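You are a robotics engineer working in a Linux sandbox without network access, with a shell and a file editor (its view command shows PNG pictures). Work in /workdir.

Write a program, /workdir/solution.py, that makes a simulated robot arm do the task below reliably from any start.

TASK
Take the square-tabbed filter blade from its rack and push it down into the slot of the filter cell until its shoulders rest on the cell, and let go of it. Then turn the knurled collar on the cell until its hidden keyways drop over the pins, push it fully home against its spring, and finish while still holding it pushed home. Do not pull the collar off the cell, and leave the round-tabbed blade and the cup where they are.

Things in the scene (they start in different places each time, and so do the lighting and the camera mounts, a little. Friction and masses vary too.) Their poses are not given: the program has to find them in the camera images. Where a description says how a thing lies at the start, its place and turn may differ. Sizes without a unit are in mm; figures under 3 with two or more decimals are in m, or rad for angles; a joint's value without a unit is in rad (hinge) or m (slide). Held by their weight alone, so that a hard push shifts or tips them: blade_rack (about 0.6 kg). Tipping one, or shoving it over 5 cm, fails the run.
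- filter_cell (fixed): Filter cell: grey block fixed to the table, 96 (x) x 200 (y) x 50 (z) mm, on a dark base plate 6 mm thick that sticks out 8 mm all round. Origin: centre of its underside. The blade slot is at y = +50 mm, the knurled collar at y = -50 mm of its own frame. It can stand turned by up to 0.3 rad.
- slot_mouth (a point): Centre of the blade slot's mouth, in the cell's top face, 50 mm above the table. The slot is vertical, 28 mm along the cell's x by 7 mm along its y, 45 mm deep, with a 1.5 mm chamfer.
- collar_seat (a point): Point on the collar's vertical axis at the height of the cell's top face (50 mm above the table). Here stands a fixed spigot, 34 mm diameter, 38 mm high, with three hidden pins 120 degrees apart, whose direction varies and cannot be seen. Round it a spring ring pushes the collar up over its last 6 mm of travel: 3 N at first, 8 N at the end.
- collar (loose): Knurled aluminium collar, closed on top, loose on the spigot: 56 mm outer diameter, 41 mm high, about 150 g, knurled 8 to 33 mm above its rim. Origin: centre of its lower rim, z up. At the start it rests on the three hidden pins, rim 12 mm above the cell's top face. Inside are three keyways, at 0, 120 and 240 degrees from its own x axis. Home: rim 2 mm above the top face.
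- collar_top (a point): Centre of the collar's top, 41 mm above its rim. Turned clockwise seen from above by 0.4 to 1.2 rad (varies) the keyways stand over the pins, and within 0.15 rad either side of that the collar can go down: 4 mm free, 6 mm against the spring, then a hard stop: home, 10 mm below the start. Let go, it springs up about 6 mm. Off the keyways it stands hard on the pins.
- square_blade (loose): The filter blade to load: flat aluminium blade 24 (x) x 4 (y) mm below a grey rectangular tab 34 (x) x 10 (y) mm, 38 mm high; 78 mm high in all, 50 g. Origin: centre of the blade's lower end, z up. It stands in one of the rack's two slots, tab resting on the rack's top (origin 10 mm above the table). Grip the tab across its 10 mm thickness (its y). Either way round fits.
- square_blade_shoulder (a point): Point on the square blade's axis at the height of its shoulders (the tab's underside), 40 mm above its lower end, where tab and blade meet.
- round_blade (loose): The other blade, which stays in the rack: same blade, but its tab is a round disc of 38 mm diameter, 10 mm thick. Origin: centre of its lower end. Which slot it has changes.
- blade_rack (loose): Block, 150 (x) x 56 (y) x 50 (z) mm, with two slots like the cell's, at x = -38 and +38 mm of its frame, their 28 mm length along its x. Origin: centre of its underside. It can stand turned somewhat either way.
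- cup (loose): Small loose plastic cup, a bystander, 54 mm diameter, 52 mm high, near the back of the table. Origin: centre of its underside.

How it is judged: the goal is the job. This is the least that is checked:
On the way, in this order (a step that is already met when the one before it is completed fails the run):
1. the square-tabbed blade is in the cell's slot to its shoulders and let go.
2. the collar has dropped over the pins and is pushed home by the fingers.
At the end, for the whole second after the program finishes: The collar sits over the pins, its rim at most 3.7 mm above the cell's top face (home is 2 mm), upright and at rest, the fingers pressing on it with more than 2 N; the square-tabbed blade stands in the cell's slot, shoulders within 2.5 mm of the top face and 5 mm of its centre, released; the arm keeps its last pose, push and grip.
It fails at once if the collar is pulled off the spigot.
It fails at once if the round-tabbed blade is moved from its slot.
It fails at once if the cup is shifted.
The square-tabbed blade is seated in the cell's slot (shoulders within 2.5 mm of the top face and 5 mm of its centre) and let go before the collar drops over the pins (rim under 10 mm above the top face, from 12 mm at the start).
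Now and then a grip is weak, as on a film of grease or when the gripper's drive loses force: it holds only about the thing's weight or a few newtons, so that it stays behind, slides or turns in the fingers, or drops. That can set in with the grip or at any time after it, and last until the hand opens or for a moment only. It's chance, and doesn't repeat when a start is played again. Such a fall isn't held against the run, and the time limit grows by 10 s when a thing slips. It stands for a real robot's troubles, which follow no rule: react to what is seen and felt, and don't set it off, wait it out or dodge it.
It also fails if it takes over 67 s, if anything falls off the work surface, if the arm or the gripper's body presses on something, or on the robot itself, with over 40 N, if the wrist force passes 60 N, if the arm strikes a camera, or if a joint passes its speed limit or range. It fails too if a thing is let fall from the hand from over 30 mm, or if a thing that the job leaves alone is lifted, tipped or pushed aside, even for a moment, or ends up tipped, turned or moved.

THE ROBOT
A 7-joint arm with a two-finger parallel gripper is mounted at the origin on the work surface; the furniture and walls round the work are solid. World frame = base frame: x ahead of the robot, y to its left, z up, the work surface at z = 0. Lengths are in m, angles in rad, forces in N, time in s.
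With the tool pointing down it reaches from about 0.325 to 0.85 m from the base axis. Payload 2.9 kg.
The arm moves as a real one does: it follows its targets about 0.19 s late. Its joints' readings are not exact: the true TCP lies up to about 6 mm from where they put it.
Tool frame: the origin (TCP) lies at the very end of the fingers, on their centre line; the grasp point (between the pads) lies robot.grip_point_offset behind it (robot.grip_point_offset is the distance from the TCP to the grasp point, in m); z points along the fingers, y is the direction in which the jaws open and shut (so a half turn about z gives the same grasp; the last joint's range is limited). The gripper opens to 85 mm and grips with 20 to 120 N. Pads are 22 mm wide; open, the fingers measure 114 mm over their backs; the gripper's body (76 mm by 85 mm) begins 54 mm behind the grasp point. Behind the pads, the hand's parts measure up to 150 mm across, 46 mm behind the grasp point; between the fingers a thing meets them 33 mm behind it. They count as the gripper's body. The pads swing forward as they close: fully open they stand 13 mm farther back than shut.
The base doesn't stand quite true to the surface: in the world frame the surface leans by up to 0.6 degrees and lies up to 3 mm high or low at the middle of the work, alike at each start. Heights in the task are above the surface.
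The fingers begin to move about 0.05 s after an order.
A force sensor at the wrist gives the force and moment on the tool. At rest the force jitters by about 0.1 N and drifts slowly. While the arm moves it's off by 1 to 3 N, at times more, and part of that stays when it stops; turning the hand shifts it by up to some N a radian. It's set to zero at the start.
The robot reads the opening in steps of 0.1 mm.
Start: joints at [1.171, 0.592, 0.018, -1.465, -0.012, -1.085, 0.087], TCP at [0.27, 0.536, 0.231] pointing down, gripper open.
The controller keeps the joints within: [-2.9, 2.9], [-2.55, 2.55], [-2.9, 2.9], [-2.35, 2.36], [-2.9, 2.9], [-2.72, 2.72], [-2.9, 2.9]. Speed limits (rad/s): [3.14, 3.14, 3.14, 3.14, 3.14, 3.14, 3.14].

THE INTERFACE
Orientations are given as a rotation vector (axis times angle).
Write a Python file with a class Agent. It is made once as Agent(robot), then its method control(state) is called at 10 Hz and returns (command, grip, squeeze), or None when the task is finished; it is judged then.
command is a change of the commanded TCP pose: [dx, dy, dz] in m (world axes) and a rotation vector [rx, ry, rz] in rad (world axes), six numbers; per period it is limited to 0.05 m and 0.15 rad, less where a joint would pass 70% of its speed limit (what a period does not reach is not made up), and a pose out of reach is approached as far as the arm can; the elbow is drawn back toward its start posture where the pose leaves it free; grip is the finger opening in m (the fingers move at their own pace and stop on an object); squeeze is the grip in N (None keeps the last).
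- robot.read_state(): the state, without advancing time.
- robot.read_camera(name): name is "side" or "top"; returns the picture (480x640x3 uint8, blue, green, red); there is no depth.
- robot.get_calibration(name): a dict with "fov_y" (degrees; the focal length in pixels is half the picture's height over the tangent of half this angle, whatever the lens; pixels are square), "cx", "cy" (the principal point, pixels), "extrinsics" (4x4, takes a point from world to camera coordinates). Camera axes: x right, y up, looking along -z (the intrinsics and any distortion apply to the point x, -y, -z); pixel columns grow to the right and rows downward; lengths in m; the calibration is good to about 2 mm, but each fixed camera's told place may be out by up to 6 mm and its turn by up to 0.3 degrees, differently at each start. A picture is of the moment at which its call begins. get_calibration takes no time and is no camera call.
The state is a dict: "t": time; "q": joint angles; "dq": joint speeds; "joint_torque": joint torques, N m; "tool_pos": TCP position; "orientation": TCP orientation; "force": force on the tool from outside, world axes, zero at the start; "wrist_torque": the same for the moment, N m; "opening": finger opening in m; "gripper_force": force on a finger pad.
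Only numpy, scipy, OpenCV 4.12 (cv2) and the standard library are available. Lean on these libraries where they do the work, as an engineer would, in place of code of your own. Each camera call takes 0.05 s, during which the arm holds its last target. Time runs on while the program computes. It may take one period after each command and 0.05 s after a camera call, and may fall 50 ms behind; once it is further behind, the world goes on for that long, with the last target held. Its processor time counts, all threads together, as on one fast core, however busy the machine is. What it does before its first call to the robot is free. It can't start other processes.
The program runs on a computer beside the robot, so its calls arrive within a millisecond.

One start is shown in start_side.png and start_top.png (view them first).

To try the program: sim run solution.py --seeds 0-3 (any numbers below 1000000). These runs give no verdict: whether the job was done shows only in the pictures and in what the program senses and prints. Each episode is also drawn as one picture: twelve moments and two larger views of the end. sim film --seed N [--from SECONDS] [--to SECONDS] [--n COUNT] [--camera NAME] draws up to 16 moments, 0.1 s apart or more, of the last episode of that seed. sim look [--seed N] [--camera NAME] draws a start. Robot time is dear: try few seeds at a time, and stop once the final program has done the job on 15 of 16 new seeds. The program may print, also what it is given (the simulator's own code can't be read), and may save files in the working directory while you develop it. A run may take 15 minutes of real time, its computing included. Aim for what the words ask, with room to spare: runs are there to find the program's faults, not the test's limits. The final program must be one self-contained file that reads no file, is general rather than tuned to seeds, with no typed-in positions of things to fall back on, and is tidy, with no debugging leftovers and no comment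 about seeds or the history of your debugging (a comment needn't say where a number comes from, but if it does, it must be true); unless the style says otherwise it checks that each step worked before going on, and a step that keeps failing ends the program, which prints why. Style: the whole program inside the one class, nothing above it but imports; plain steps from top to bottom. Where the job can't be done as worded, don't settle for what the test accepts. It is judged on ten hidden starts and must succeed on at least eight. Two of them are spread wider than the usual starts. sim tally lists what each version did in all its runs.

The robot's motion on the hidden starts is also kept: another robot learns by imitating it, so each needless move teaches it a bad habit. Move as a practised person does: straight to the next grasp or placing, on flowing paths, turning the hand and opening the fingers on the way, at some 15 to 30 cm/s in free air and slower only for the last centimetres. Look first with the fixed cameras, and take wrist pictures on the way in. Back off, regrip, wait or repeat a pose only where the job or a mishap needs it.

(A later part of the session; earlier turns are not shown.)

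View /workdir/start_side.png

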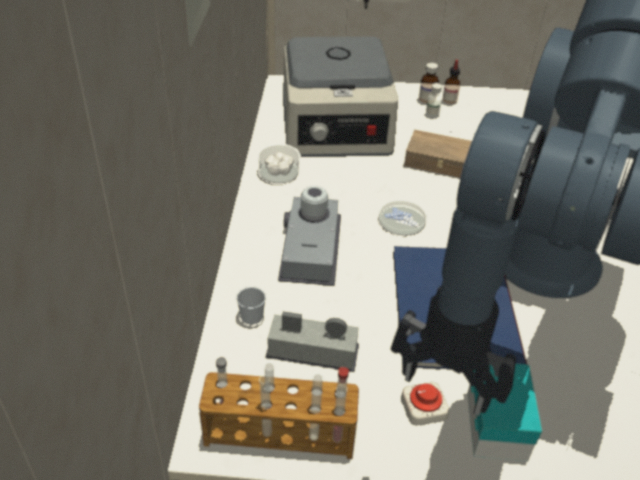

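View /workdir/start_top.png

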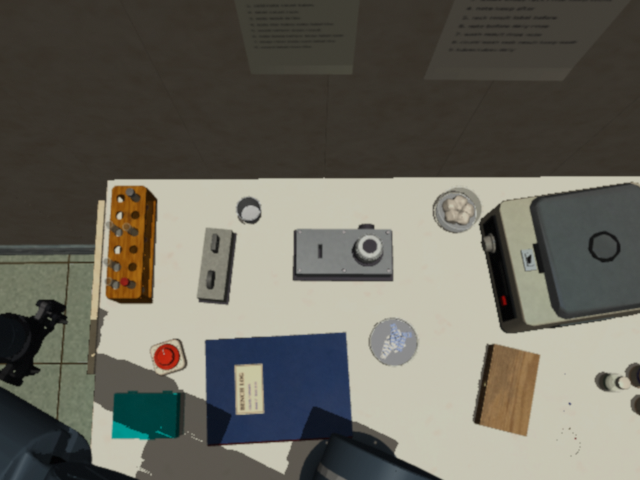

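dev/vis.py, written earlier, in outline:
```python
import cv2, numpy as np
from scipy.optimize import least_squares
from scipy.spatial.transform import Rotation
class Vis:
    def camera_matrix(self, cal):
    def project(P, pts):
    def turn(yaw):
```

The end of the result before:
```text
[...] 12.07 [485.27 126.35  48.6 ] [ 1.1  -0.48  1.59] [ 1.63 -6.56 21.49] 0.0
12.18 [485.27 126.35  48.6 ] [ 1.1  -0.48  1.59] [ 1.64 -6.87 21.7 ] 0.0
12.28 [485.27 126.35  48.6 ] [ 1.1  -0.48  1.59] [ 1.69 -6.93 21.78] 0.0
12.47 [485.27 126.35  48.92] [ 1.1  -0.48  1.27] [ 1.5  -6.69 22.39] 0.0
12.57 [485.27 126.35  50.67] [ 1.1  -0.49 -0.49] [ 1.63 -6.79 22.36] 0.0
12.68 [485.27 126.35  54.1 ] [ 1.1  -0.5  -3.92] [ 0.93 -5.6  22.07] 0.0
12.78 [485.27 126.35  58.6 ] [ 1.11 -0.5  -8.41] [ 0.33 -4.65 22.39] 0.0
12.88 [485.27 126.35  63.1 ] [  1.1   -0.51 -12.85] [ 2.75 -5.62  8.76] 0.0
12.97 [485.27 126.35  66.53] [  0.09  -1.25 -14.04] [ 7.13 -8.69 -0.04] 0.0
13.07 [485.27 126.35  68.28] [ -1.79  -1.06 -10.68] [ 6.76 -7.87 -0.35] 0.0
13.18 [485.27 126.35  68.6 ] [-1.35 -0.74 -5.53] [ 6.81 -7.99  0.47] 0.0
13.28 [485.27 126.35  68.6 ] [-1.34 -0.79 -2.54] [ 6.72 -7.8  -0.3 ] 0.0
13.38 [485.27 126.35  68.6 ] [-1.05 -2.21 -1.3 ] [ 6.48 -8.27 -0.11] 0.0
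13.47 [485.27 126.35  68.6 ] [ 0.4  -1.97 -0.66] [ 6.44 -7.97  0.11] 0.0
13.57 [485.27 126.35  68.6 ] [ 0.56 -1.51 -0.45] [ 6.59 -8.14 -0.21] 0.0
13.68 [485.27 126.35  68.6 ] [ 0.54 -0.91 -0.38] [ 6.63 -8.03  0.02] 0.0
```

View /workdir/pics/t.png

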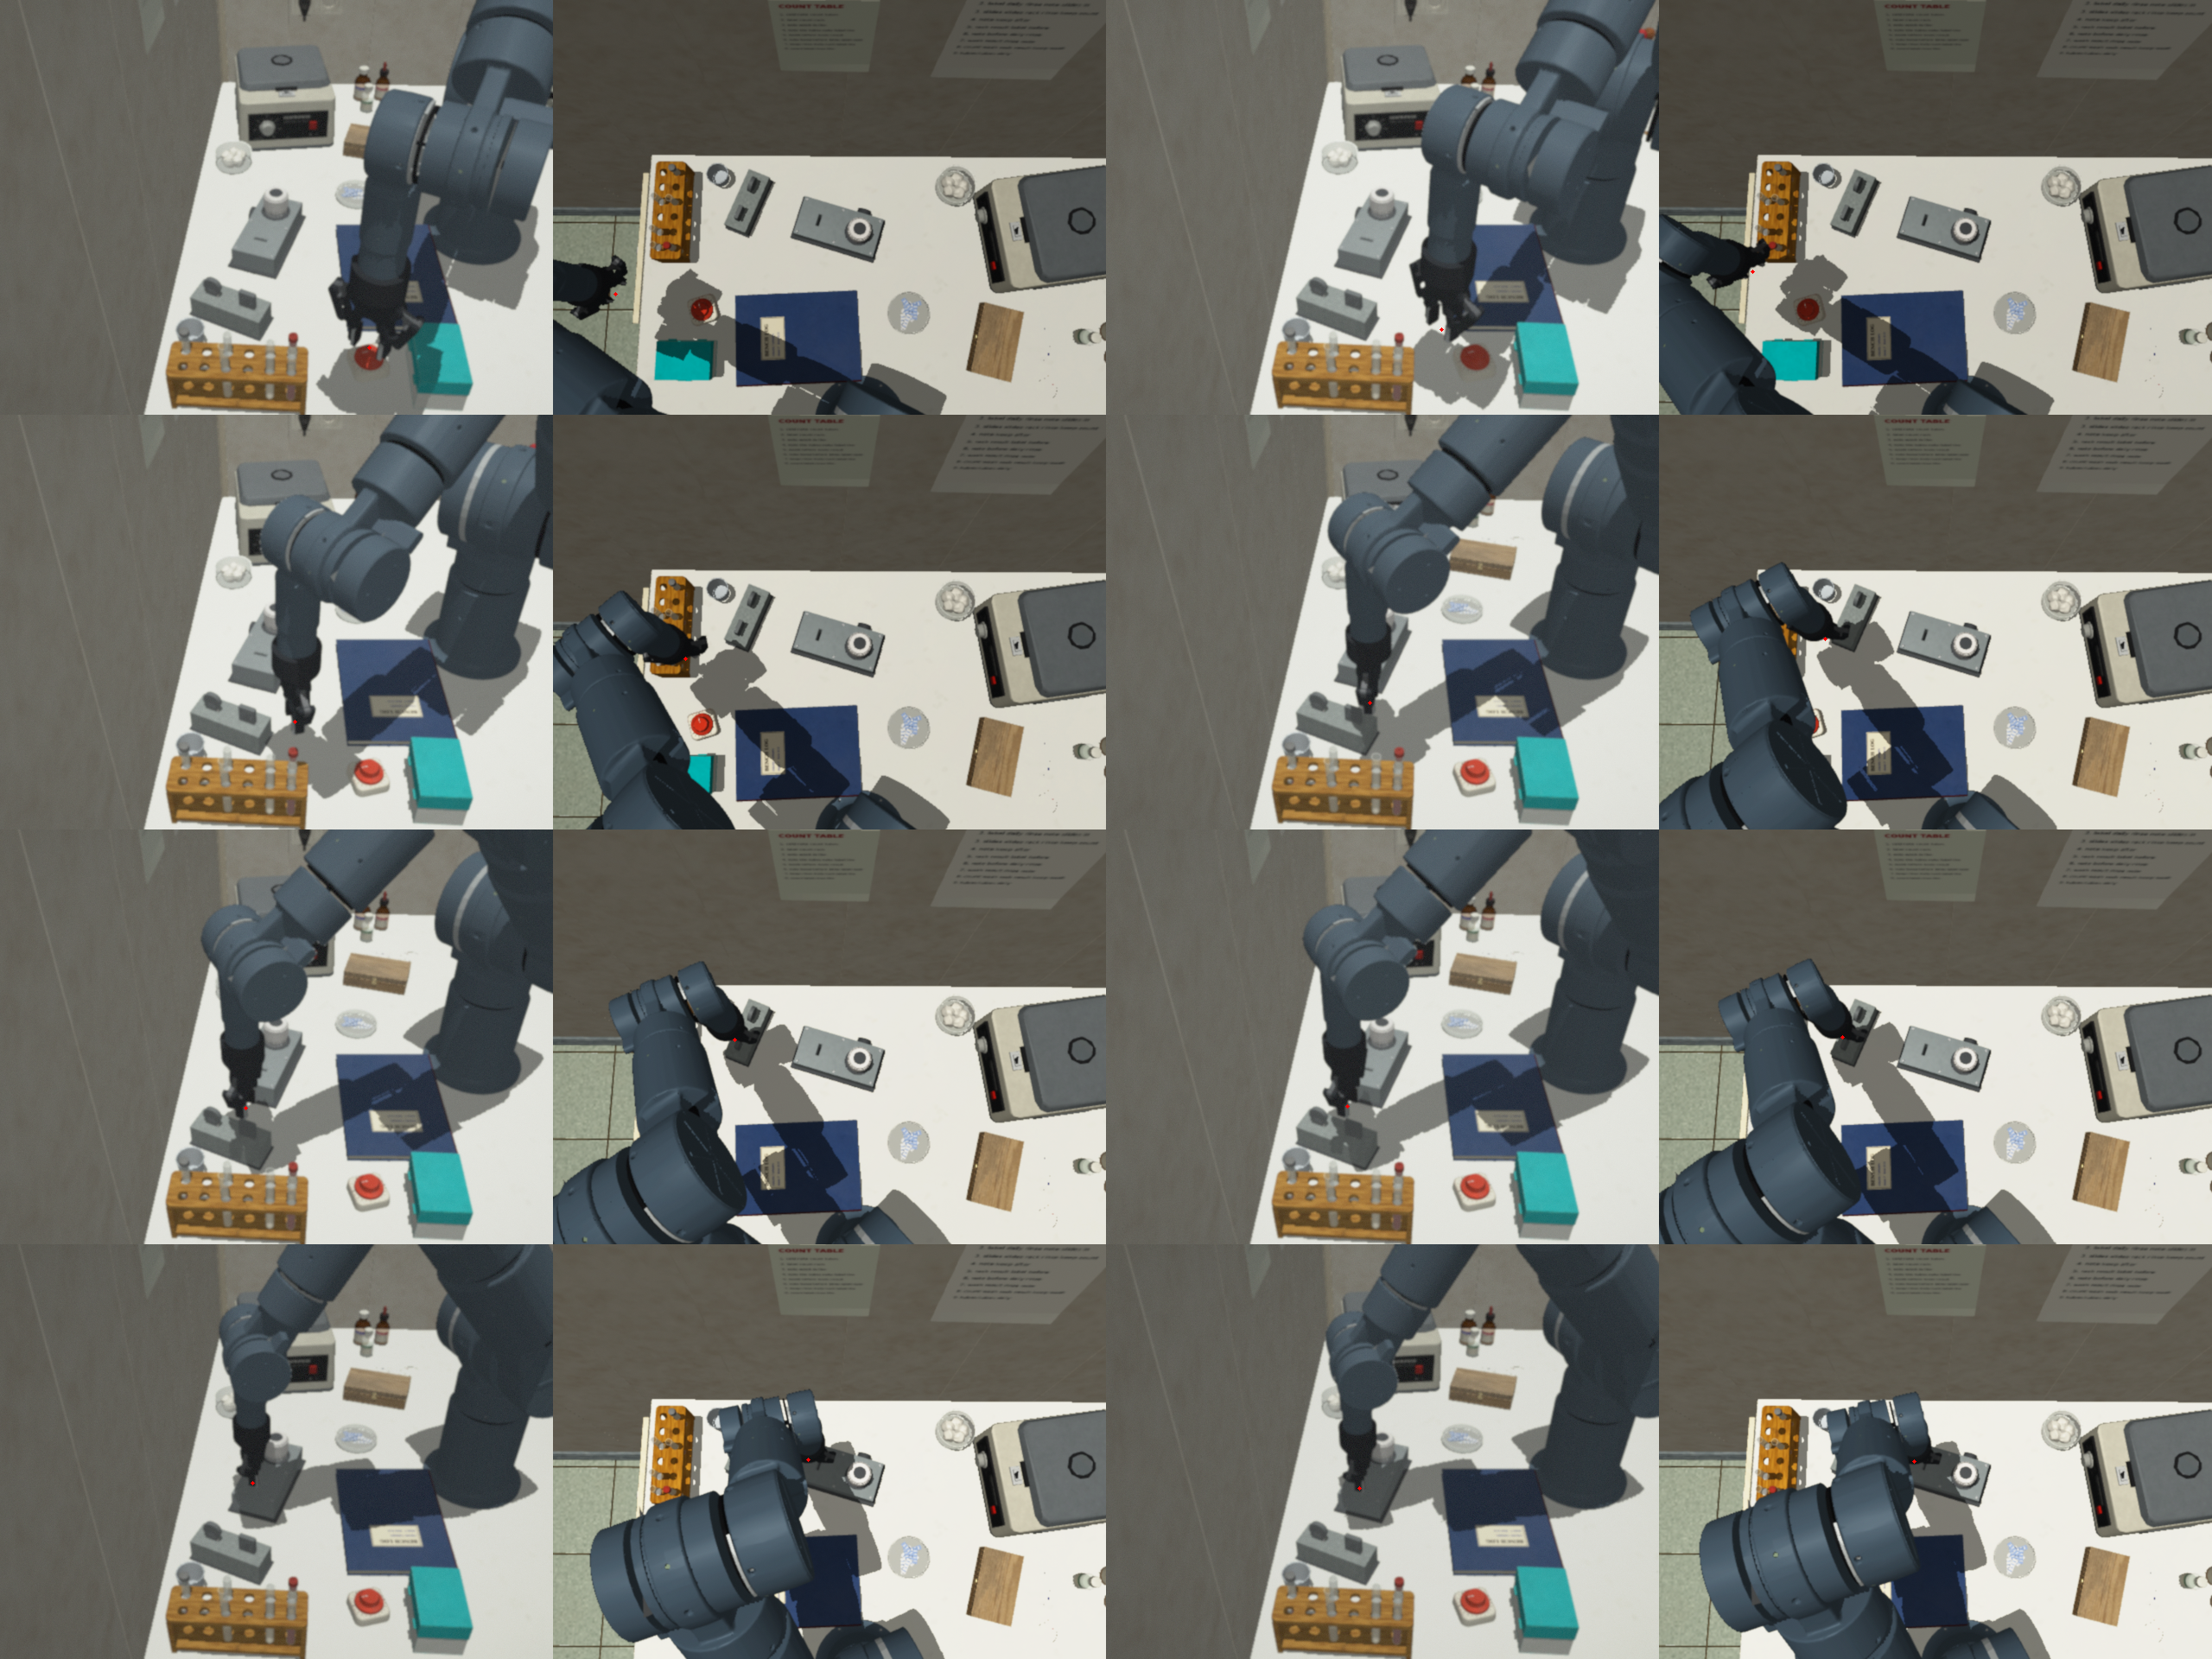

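```bash
cd /workdir; cat > dev/v2.py <<'E'
import pickle,cv2,numpy as np
d=pickle.load(open('logs/ex1.pkl','rb'))
rows={'side':[],'top':[]}
for k,(n,st,im) in enumerate(d['pics']):
    if k//2 not in (0,2,3,4,5,7,8): continue
    h=d['P'][n]@np.r_[st['tool_pos'],1];uv=h[:2]/h[2]
    c=uv+([0,-25] if n=='side' else [-15,0])
    M=np.array([[4,0,220-4*c[0]],[0,4,250-4*c[1]]])
    z=cv2.warpAffine(im,M,(440,500),flags=cv2.INTER_CUBIC);z=(255*(z/255)**.55).astype('uint8')
    cv2.circle(z,tuple(np.int32(M@np.r_[uv,1])),3,(0,0,255),-1);rows[n].append(z)
for n in rows: rows[n].append(rows[n][0]*0)
cv2.imwrite('pics/t.png',np.vstack([np.hstack(rows[n][i:i+4]) for n in rows for i in (0,4)]))
E
python3 dev/v2.py
```

View /workdir/pics/t.png

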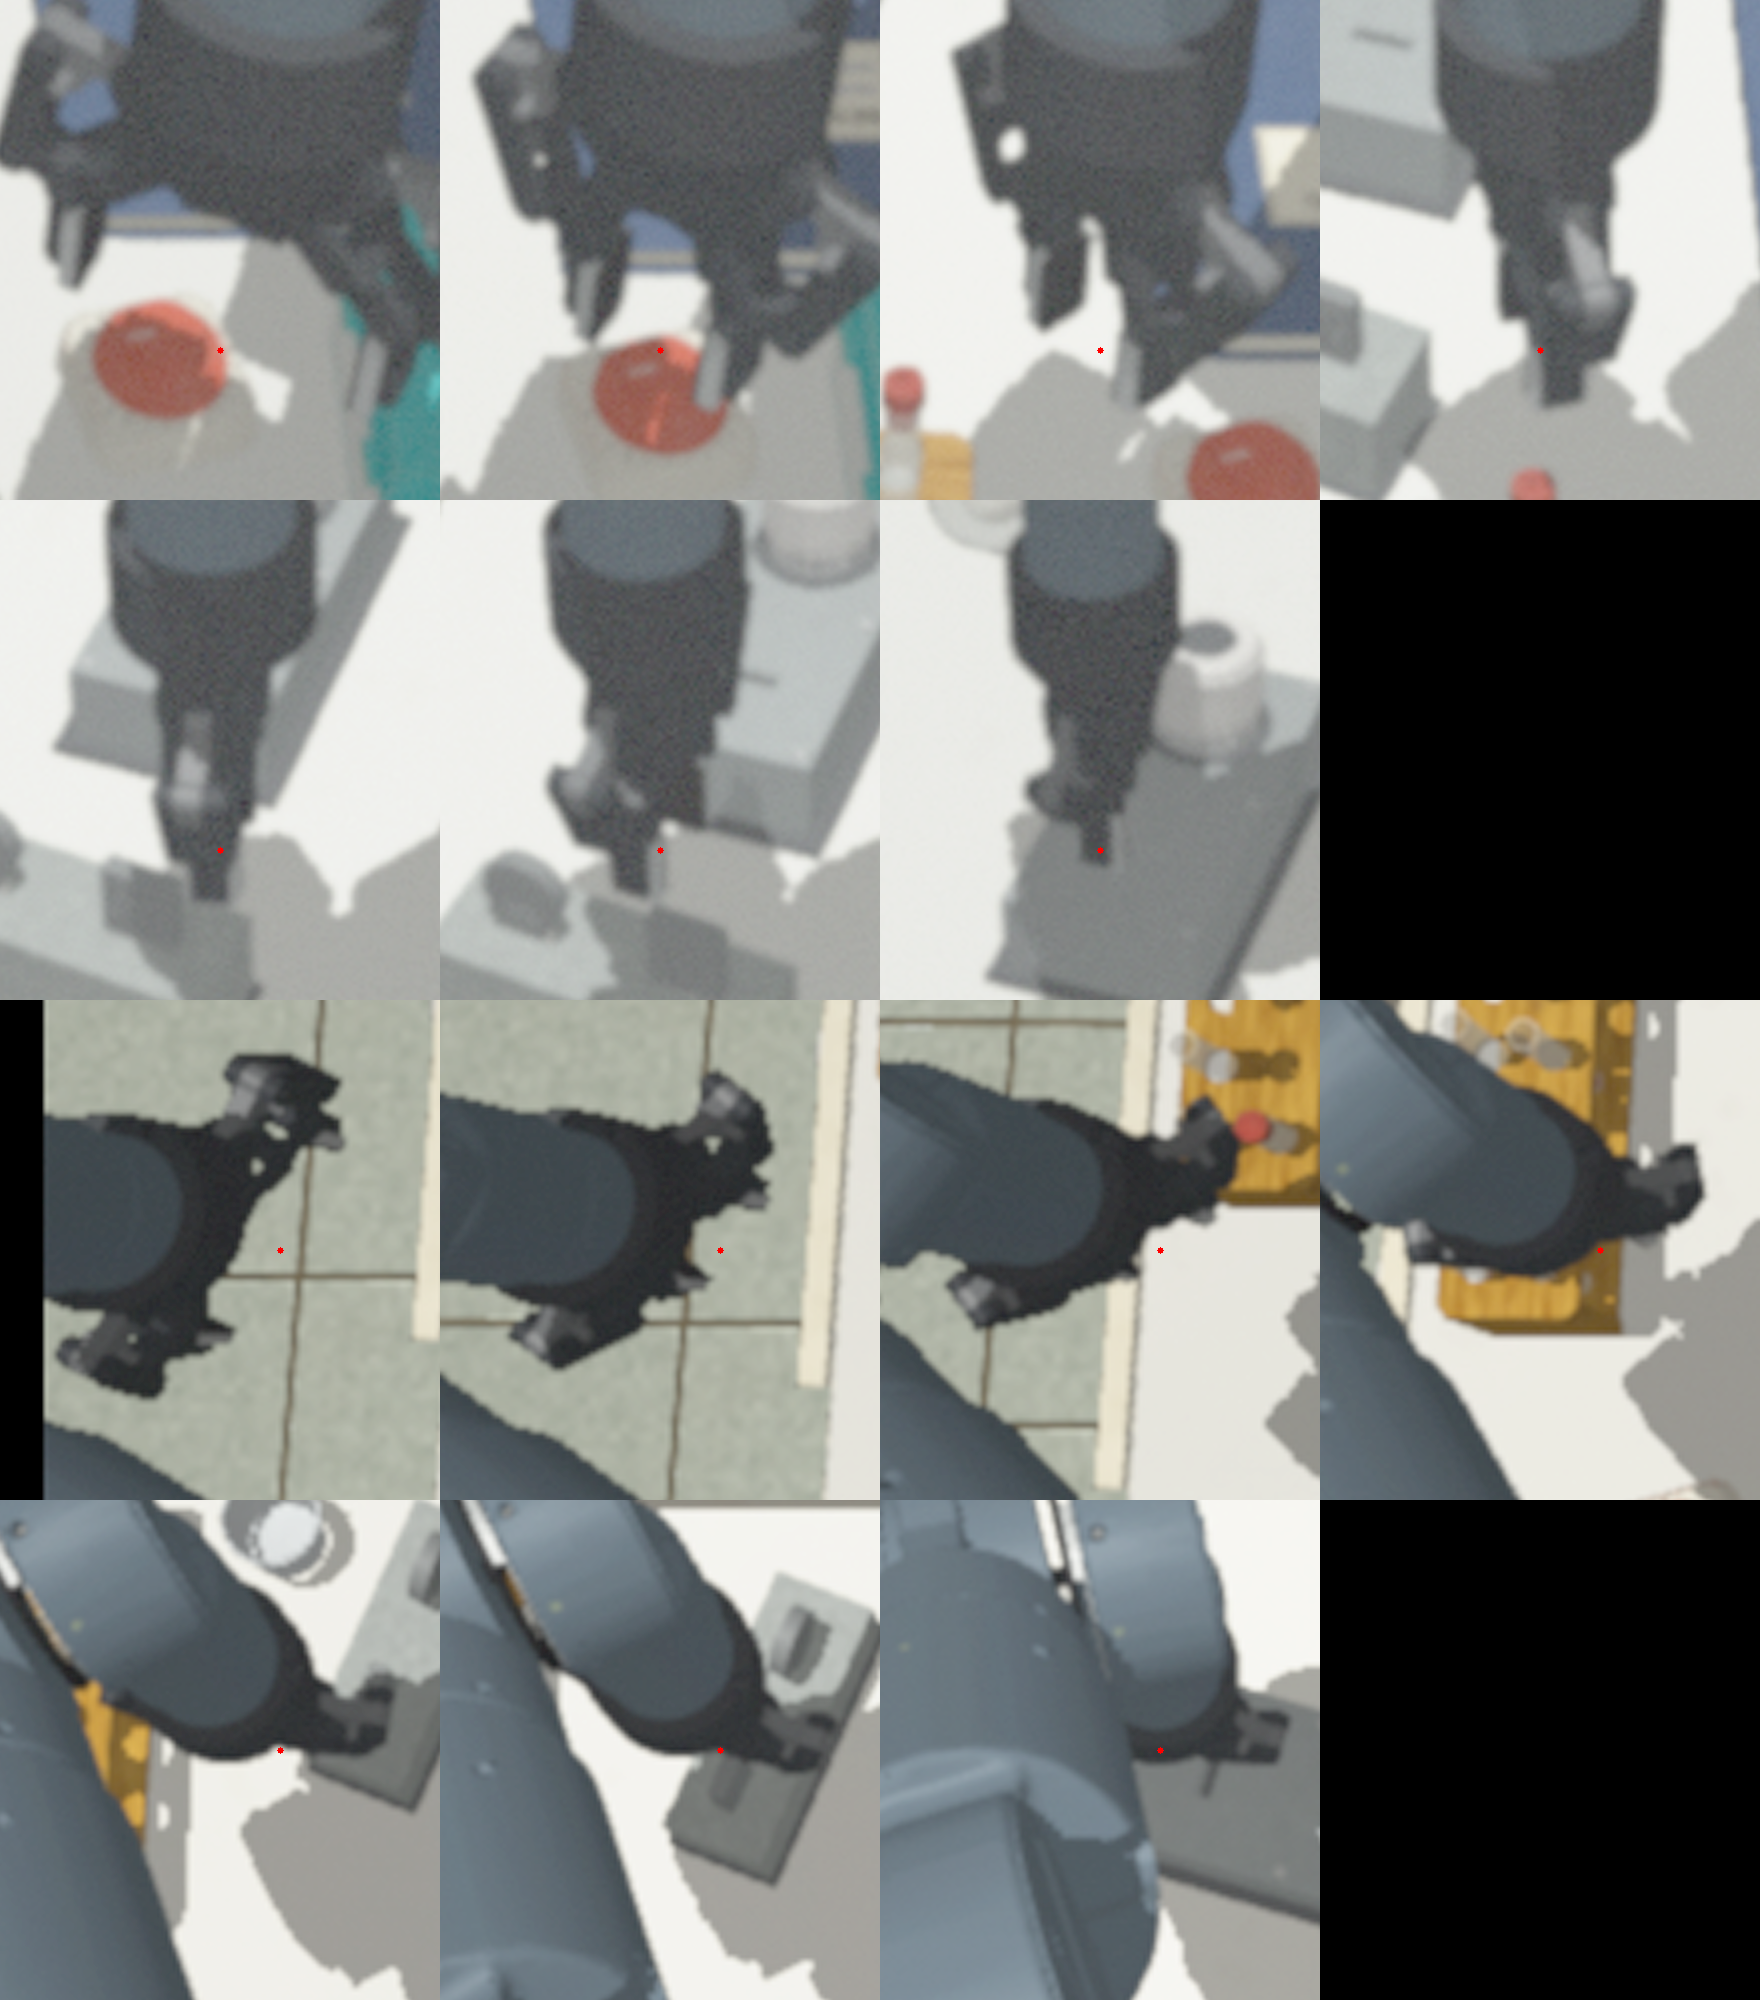

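```bash
cd /workdir; cat > dev/fit.py <<'E'
import cv2, numpy as np
from scipy.optimize import least_squares
from vis import Vis
G=dict(rp=4.,rph=4.,disc=14.5,ring=33.,ringh=1.,ch=4.,rz=19.,slotw=8.,slotl=29.)
class Fit(Vis):
    @staticmethod
    def box(x0,x1,y0,y1,z0,z1):
        c=np.array([[x,y,z] for x in (x0,x1) for y in (y0,y1) for z in (z0,z1)],float)
        return [c[list(i)] for i in ((0,1,3,2),(4,6,7,5),(0,4,5,1),(2,3,7,6),(1,5,7,3))]
    @staticmethod
    def circle(r,y,z):
        a=np.linspace(0,2*np.pi,24,endpoint=False)
        return np.c_[r*np.cos(a),y+r*np.sin(a),np.full(24,z)]
    def cell_faces(s):
        c=lambda r,z:s.circle(r,-50,z)
        w,l=G['slotw']/2,G['slotl']/2
        return s.box(-56,56,-108,108,0,6)+s.box(-48,48,-100,100,6,50)+[s.box(-l,l,50-w,50+w,50,50)[4],c(G['ring'],50+G['ringh']),
            np.r_[c(28,62),c(28,103-G['ch'])],np.r_[c(28,103-G['ch']),c(28-G['ch'],103)],c(G['disc'],103)]
    def rack_faces(s,x):
        p=G['rp']
        disc=lambda y:s.circle(19,0,y)[:,[0,2,1]]+[-x,0,50+G['rz']]
        return s.box(-75-p,75+p,-28-p,28+p,0,G['rph'])+s.box(-75,75,-28,28,G['rph'],50)+s.box(x-17,x+17,-5,5,50,88)+[np.r_[disc(-5),disc(5)],disc(5)[::-1],disc(-5)]
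    def fit(s,grey,P,faces,pose,blur,rounds=2,show=False,nfev=8):
        S=3
        eye=-np.linalg.solve(P[:,:3],P[:,3])
        place=lambda pts,p:pts@s.turn(p[2]).T*1e-3+[p[0],p[1],0]
        def facing(f):
            w=place(f,pose)
            return len(f)>24 or np.cross(w[1]-w[0],w[2]-w[1])@(eye-w[0])>0
        faces=[f for f in faces if facing(f)]
        pts=np.vstack(faces);cuts=np.cumsum([len(f) for f in faces])[:-1]
        for _ in range(rounds):
            uv=s.project(P,place(pts,pose))
            lo=np.maximum(uv.min(0)-8,0).astype(int);hi=np.minimum(uv.max(0)+9,[640,480]).astype(int)
            seen=grey[lo[1]:hi[1],lo[0]:hi[0]];h,w=seen.shape
            def draw(p,canvas,shades):
                uv=np.int32(((s.project(P,place(pts,p))-lo+.5)*S-.5)*16)
                for f,v in zip(np.split(uv,cuts),shades):
                    cv2.fillConvexPoly(canvas,cv2.convexHull(f),float(v),cv2.LINE_8,4)
                return canvas
            shrink=lambda im:cv2.GaussianBlur(cv2.resize(im,(w,h),interpolation=cv2.INTER_AREA),(0,0),blur)
            labels=draw(pose,np.zeros((h*S,w*S),np.float32),range(1,len(faces)+1))
            cover=np.stack([shrink(np.float32(labels==k+1)) for k in range(len(faces))],-1)
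            body=cover.sum(-1)
            hole=cv2.dilate(np.uint8(body>.3),np.ones((3,3)),iterations=2)
            idx=s.dt(hole>0,return_distances=False,return_indices=True)
            back=seen[tuple(idx)]
            A=cover.reshape(h*w,-1);b=(seen-back*(1-body)).ravel();wt=np.ones(h*w)
            for _ in range(3):
                Aw=A*wt[:,None]
                shades=np.linalg.solve(Aw.T@A+.05*np.eye(A.shape[1]),Aw.T@b+.05*60)
                wt=1/(1+((A@shades-b)/8)**2)
            shades=np.clip(shades,10,250)
            big=cv2.resize(back,(w*S,h*S),interpolation=cv2.INTER_NEAREST)
            res=lambda p:(shrink(draw(p,big.copy(),shades))-seen)[hole>0].astype(float)
            steps=np.diag([.001,.001,.012])
            jac=lambda p:np.stack([(res(p+d)-res(p-d))/(2*d.sum()) for d in steps],1)
            r=least_squares(res,pose,jac,loss='soft_l1',f_scale=6,x_scale=steps.sum(0),max_nfev=nfev,ftol=1e-3)
            pose=r.x
        if show: return pose,r.cost,np.hstack([seen,shrink(draw(pose,big.copy(),shades))])
        return pose,r.cost
from scipy.ndimage import distance_transform_edt
Fit.dt=staticmethod(distance_transform_edt)
E
cat > dev/t2.py <<'E'
import pickle,glob,cv2,numpy as np,time,sys
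sys.path.insert(0,'dev');from fit import *
cv2.setNumThreads(1)
np.set_printoptions(precision=1,suppress=True,linewidth=150)
V=Fit();out=[]
for f in sorted(glob.glob('data/g*.pkl')):
    d=pickle.load(open(f,'rb'));P={n:V.camera_matrix(d[n+'_cal']) for n in ('top','side')}
    b=V.search(d['top'][0],P['top']);t=time.time();R={};row=[]
    for n,bl in (('top',.7),('side',1.)):
        g=np.float32(d[n][0].mean(2))
        c,_,im=V.fit(g,P[n],V.cell_faces(),b['cell'][1] if n=='top' else R['top'][0],bl,2 if n=='top' else 4,True);row.append(im)
        p0=b['rack'][1] if n=='top' else R['top'][1]+np.r_[(c-R['top'][0])[:2],0]
        rr=[V.fit(g,P[n],V.rack_faces(x),p0,bl,2,True) for x in (-38,38)]
        k=int(rr[1][1]<rr[0][1]);row.append(rr[k][2])
        R[n]=(c,rr[k][0],rr[0][1]-rr[1][1])
    print((R['side'][0]-R['top'][0])*1e3,(R['side'][1]-R['top'][1])*1e3,'%.0f %.0f'%(R['top'][2],R['side'][2]),'%.2f'%(time.time()-t))
    out.append(np.hstack([np.pad(i,((0,135-len(i)),(0,0))) for i in row]))
W=max(o.shape[1] for o in out)
cv2.imwrite('pics/t.png',cv2.resize(np.vstack([np.pad(o,((0,0),(0,W-o.shape[1]))) for o in out[::2]]),None,fx=2.4,fy=2.4,interpolation=cv2.INTER_CUBIC))
E
OMP_NUM_THREADS=1 python3 dev/t2.py
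```

View /workdir/pics/t.png

```text
[-6.6 11.1  4.3] [-7.9 10.3 -5.3] -560 -21392 0.31
[ 1.7 -5.4 -3.4] [  3.4  -7.  -13.4] 988 13150 0.27
[ 2.5 13.4  4.6] [ 2.4 10.5 -9.7] 2757 17610 0.27
[-0.3 -1.7 -3.6] [  1.   -0.  -11.6] 2767 -15094 0.24
[ 7.7  2.8 10. ] [4.9 1.3 3.1] 4808 17263 0.29
[1.9 0.7 8.3] [ 0.6  1.1 -5.7] -1040 -15429 0.23
[-1.7  4.3 -4.9] [  0.5   4.  -18.9] -3575 -20530 0.25
[-0.7  1.3  3. ] [-0.6  1.3 -8. ] -1809 -18578 0.26
[ -1.4 -11.4  -2.6] [ -1.7 -10.7  -5.6] 2621 3726 0.25
[-5.3 14.1  8.2] [-6.3 12.6  0.5] 4534 10584 0.25
[0.6 8.  7.1] [ -0.6   6.8 -11.7] -1686 -8897 0.25
[ 11.7  -1.6 -58.1] [ 17.3  -1.8 -19.4] -4586 -16484 0.27
[ WARN:0@7.915] global loadsave.cpp:1063 imwrite_ Unsupported depth image for selected encoder is fallbacked to CV_8U.
```

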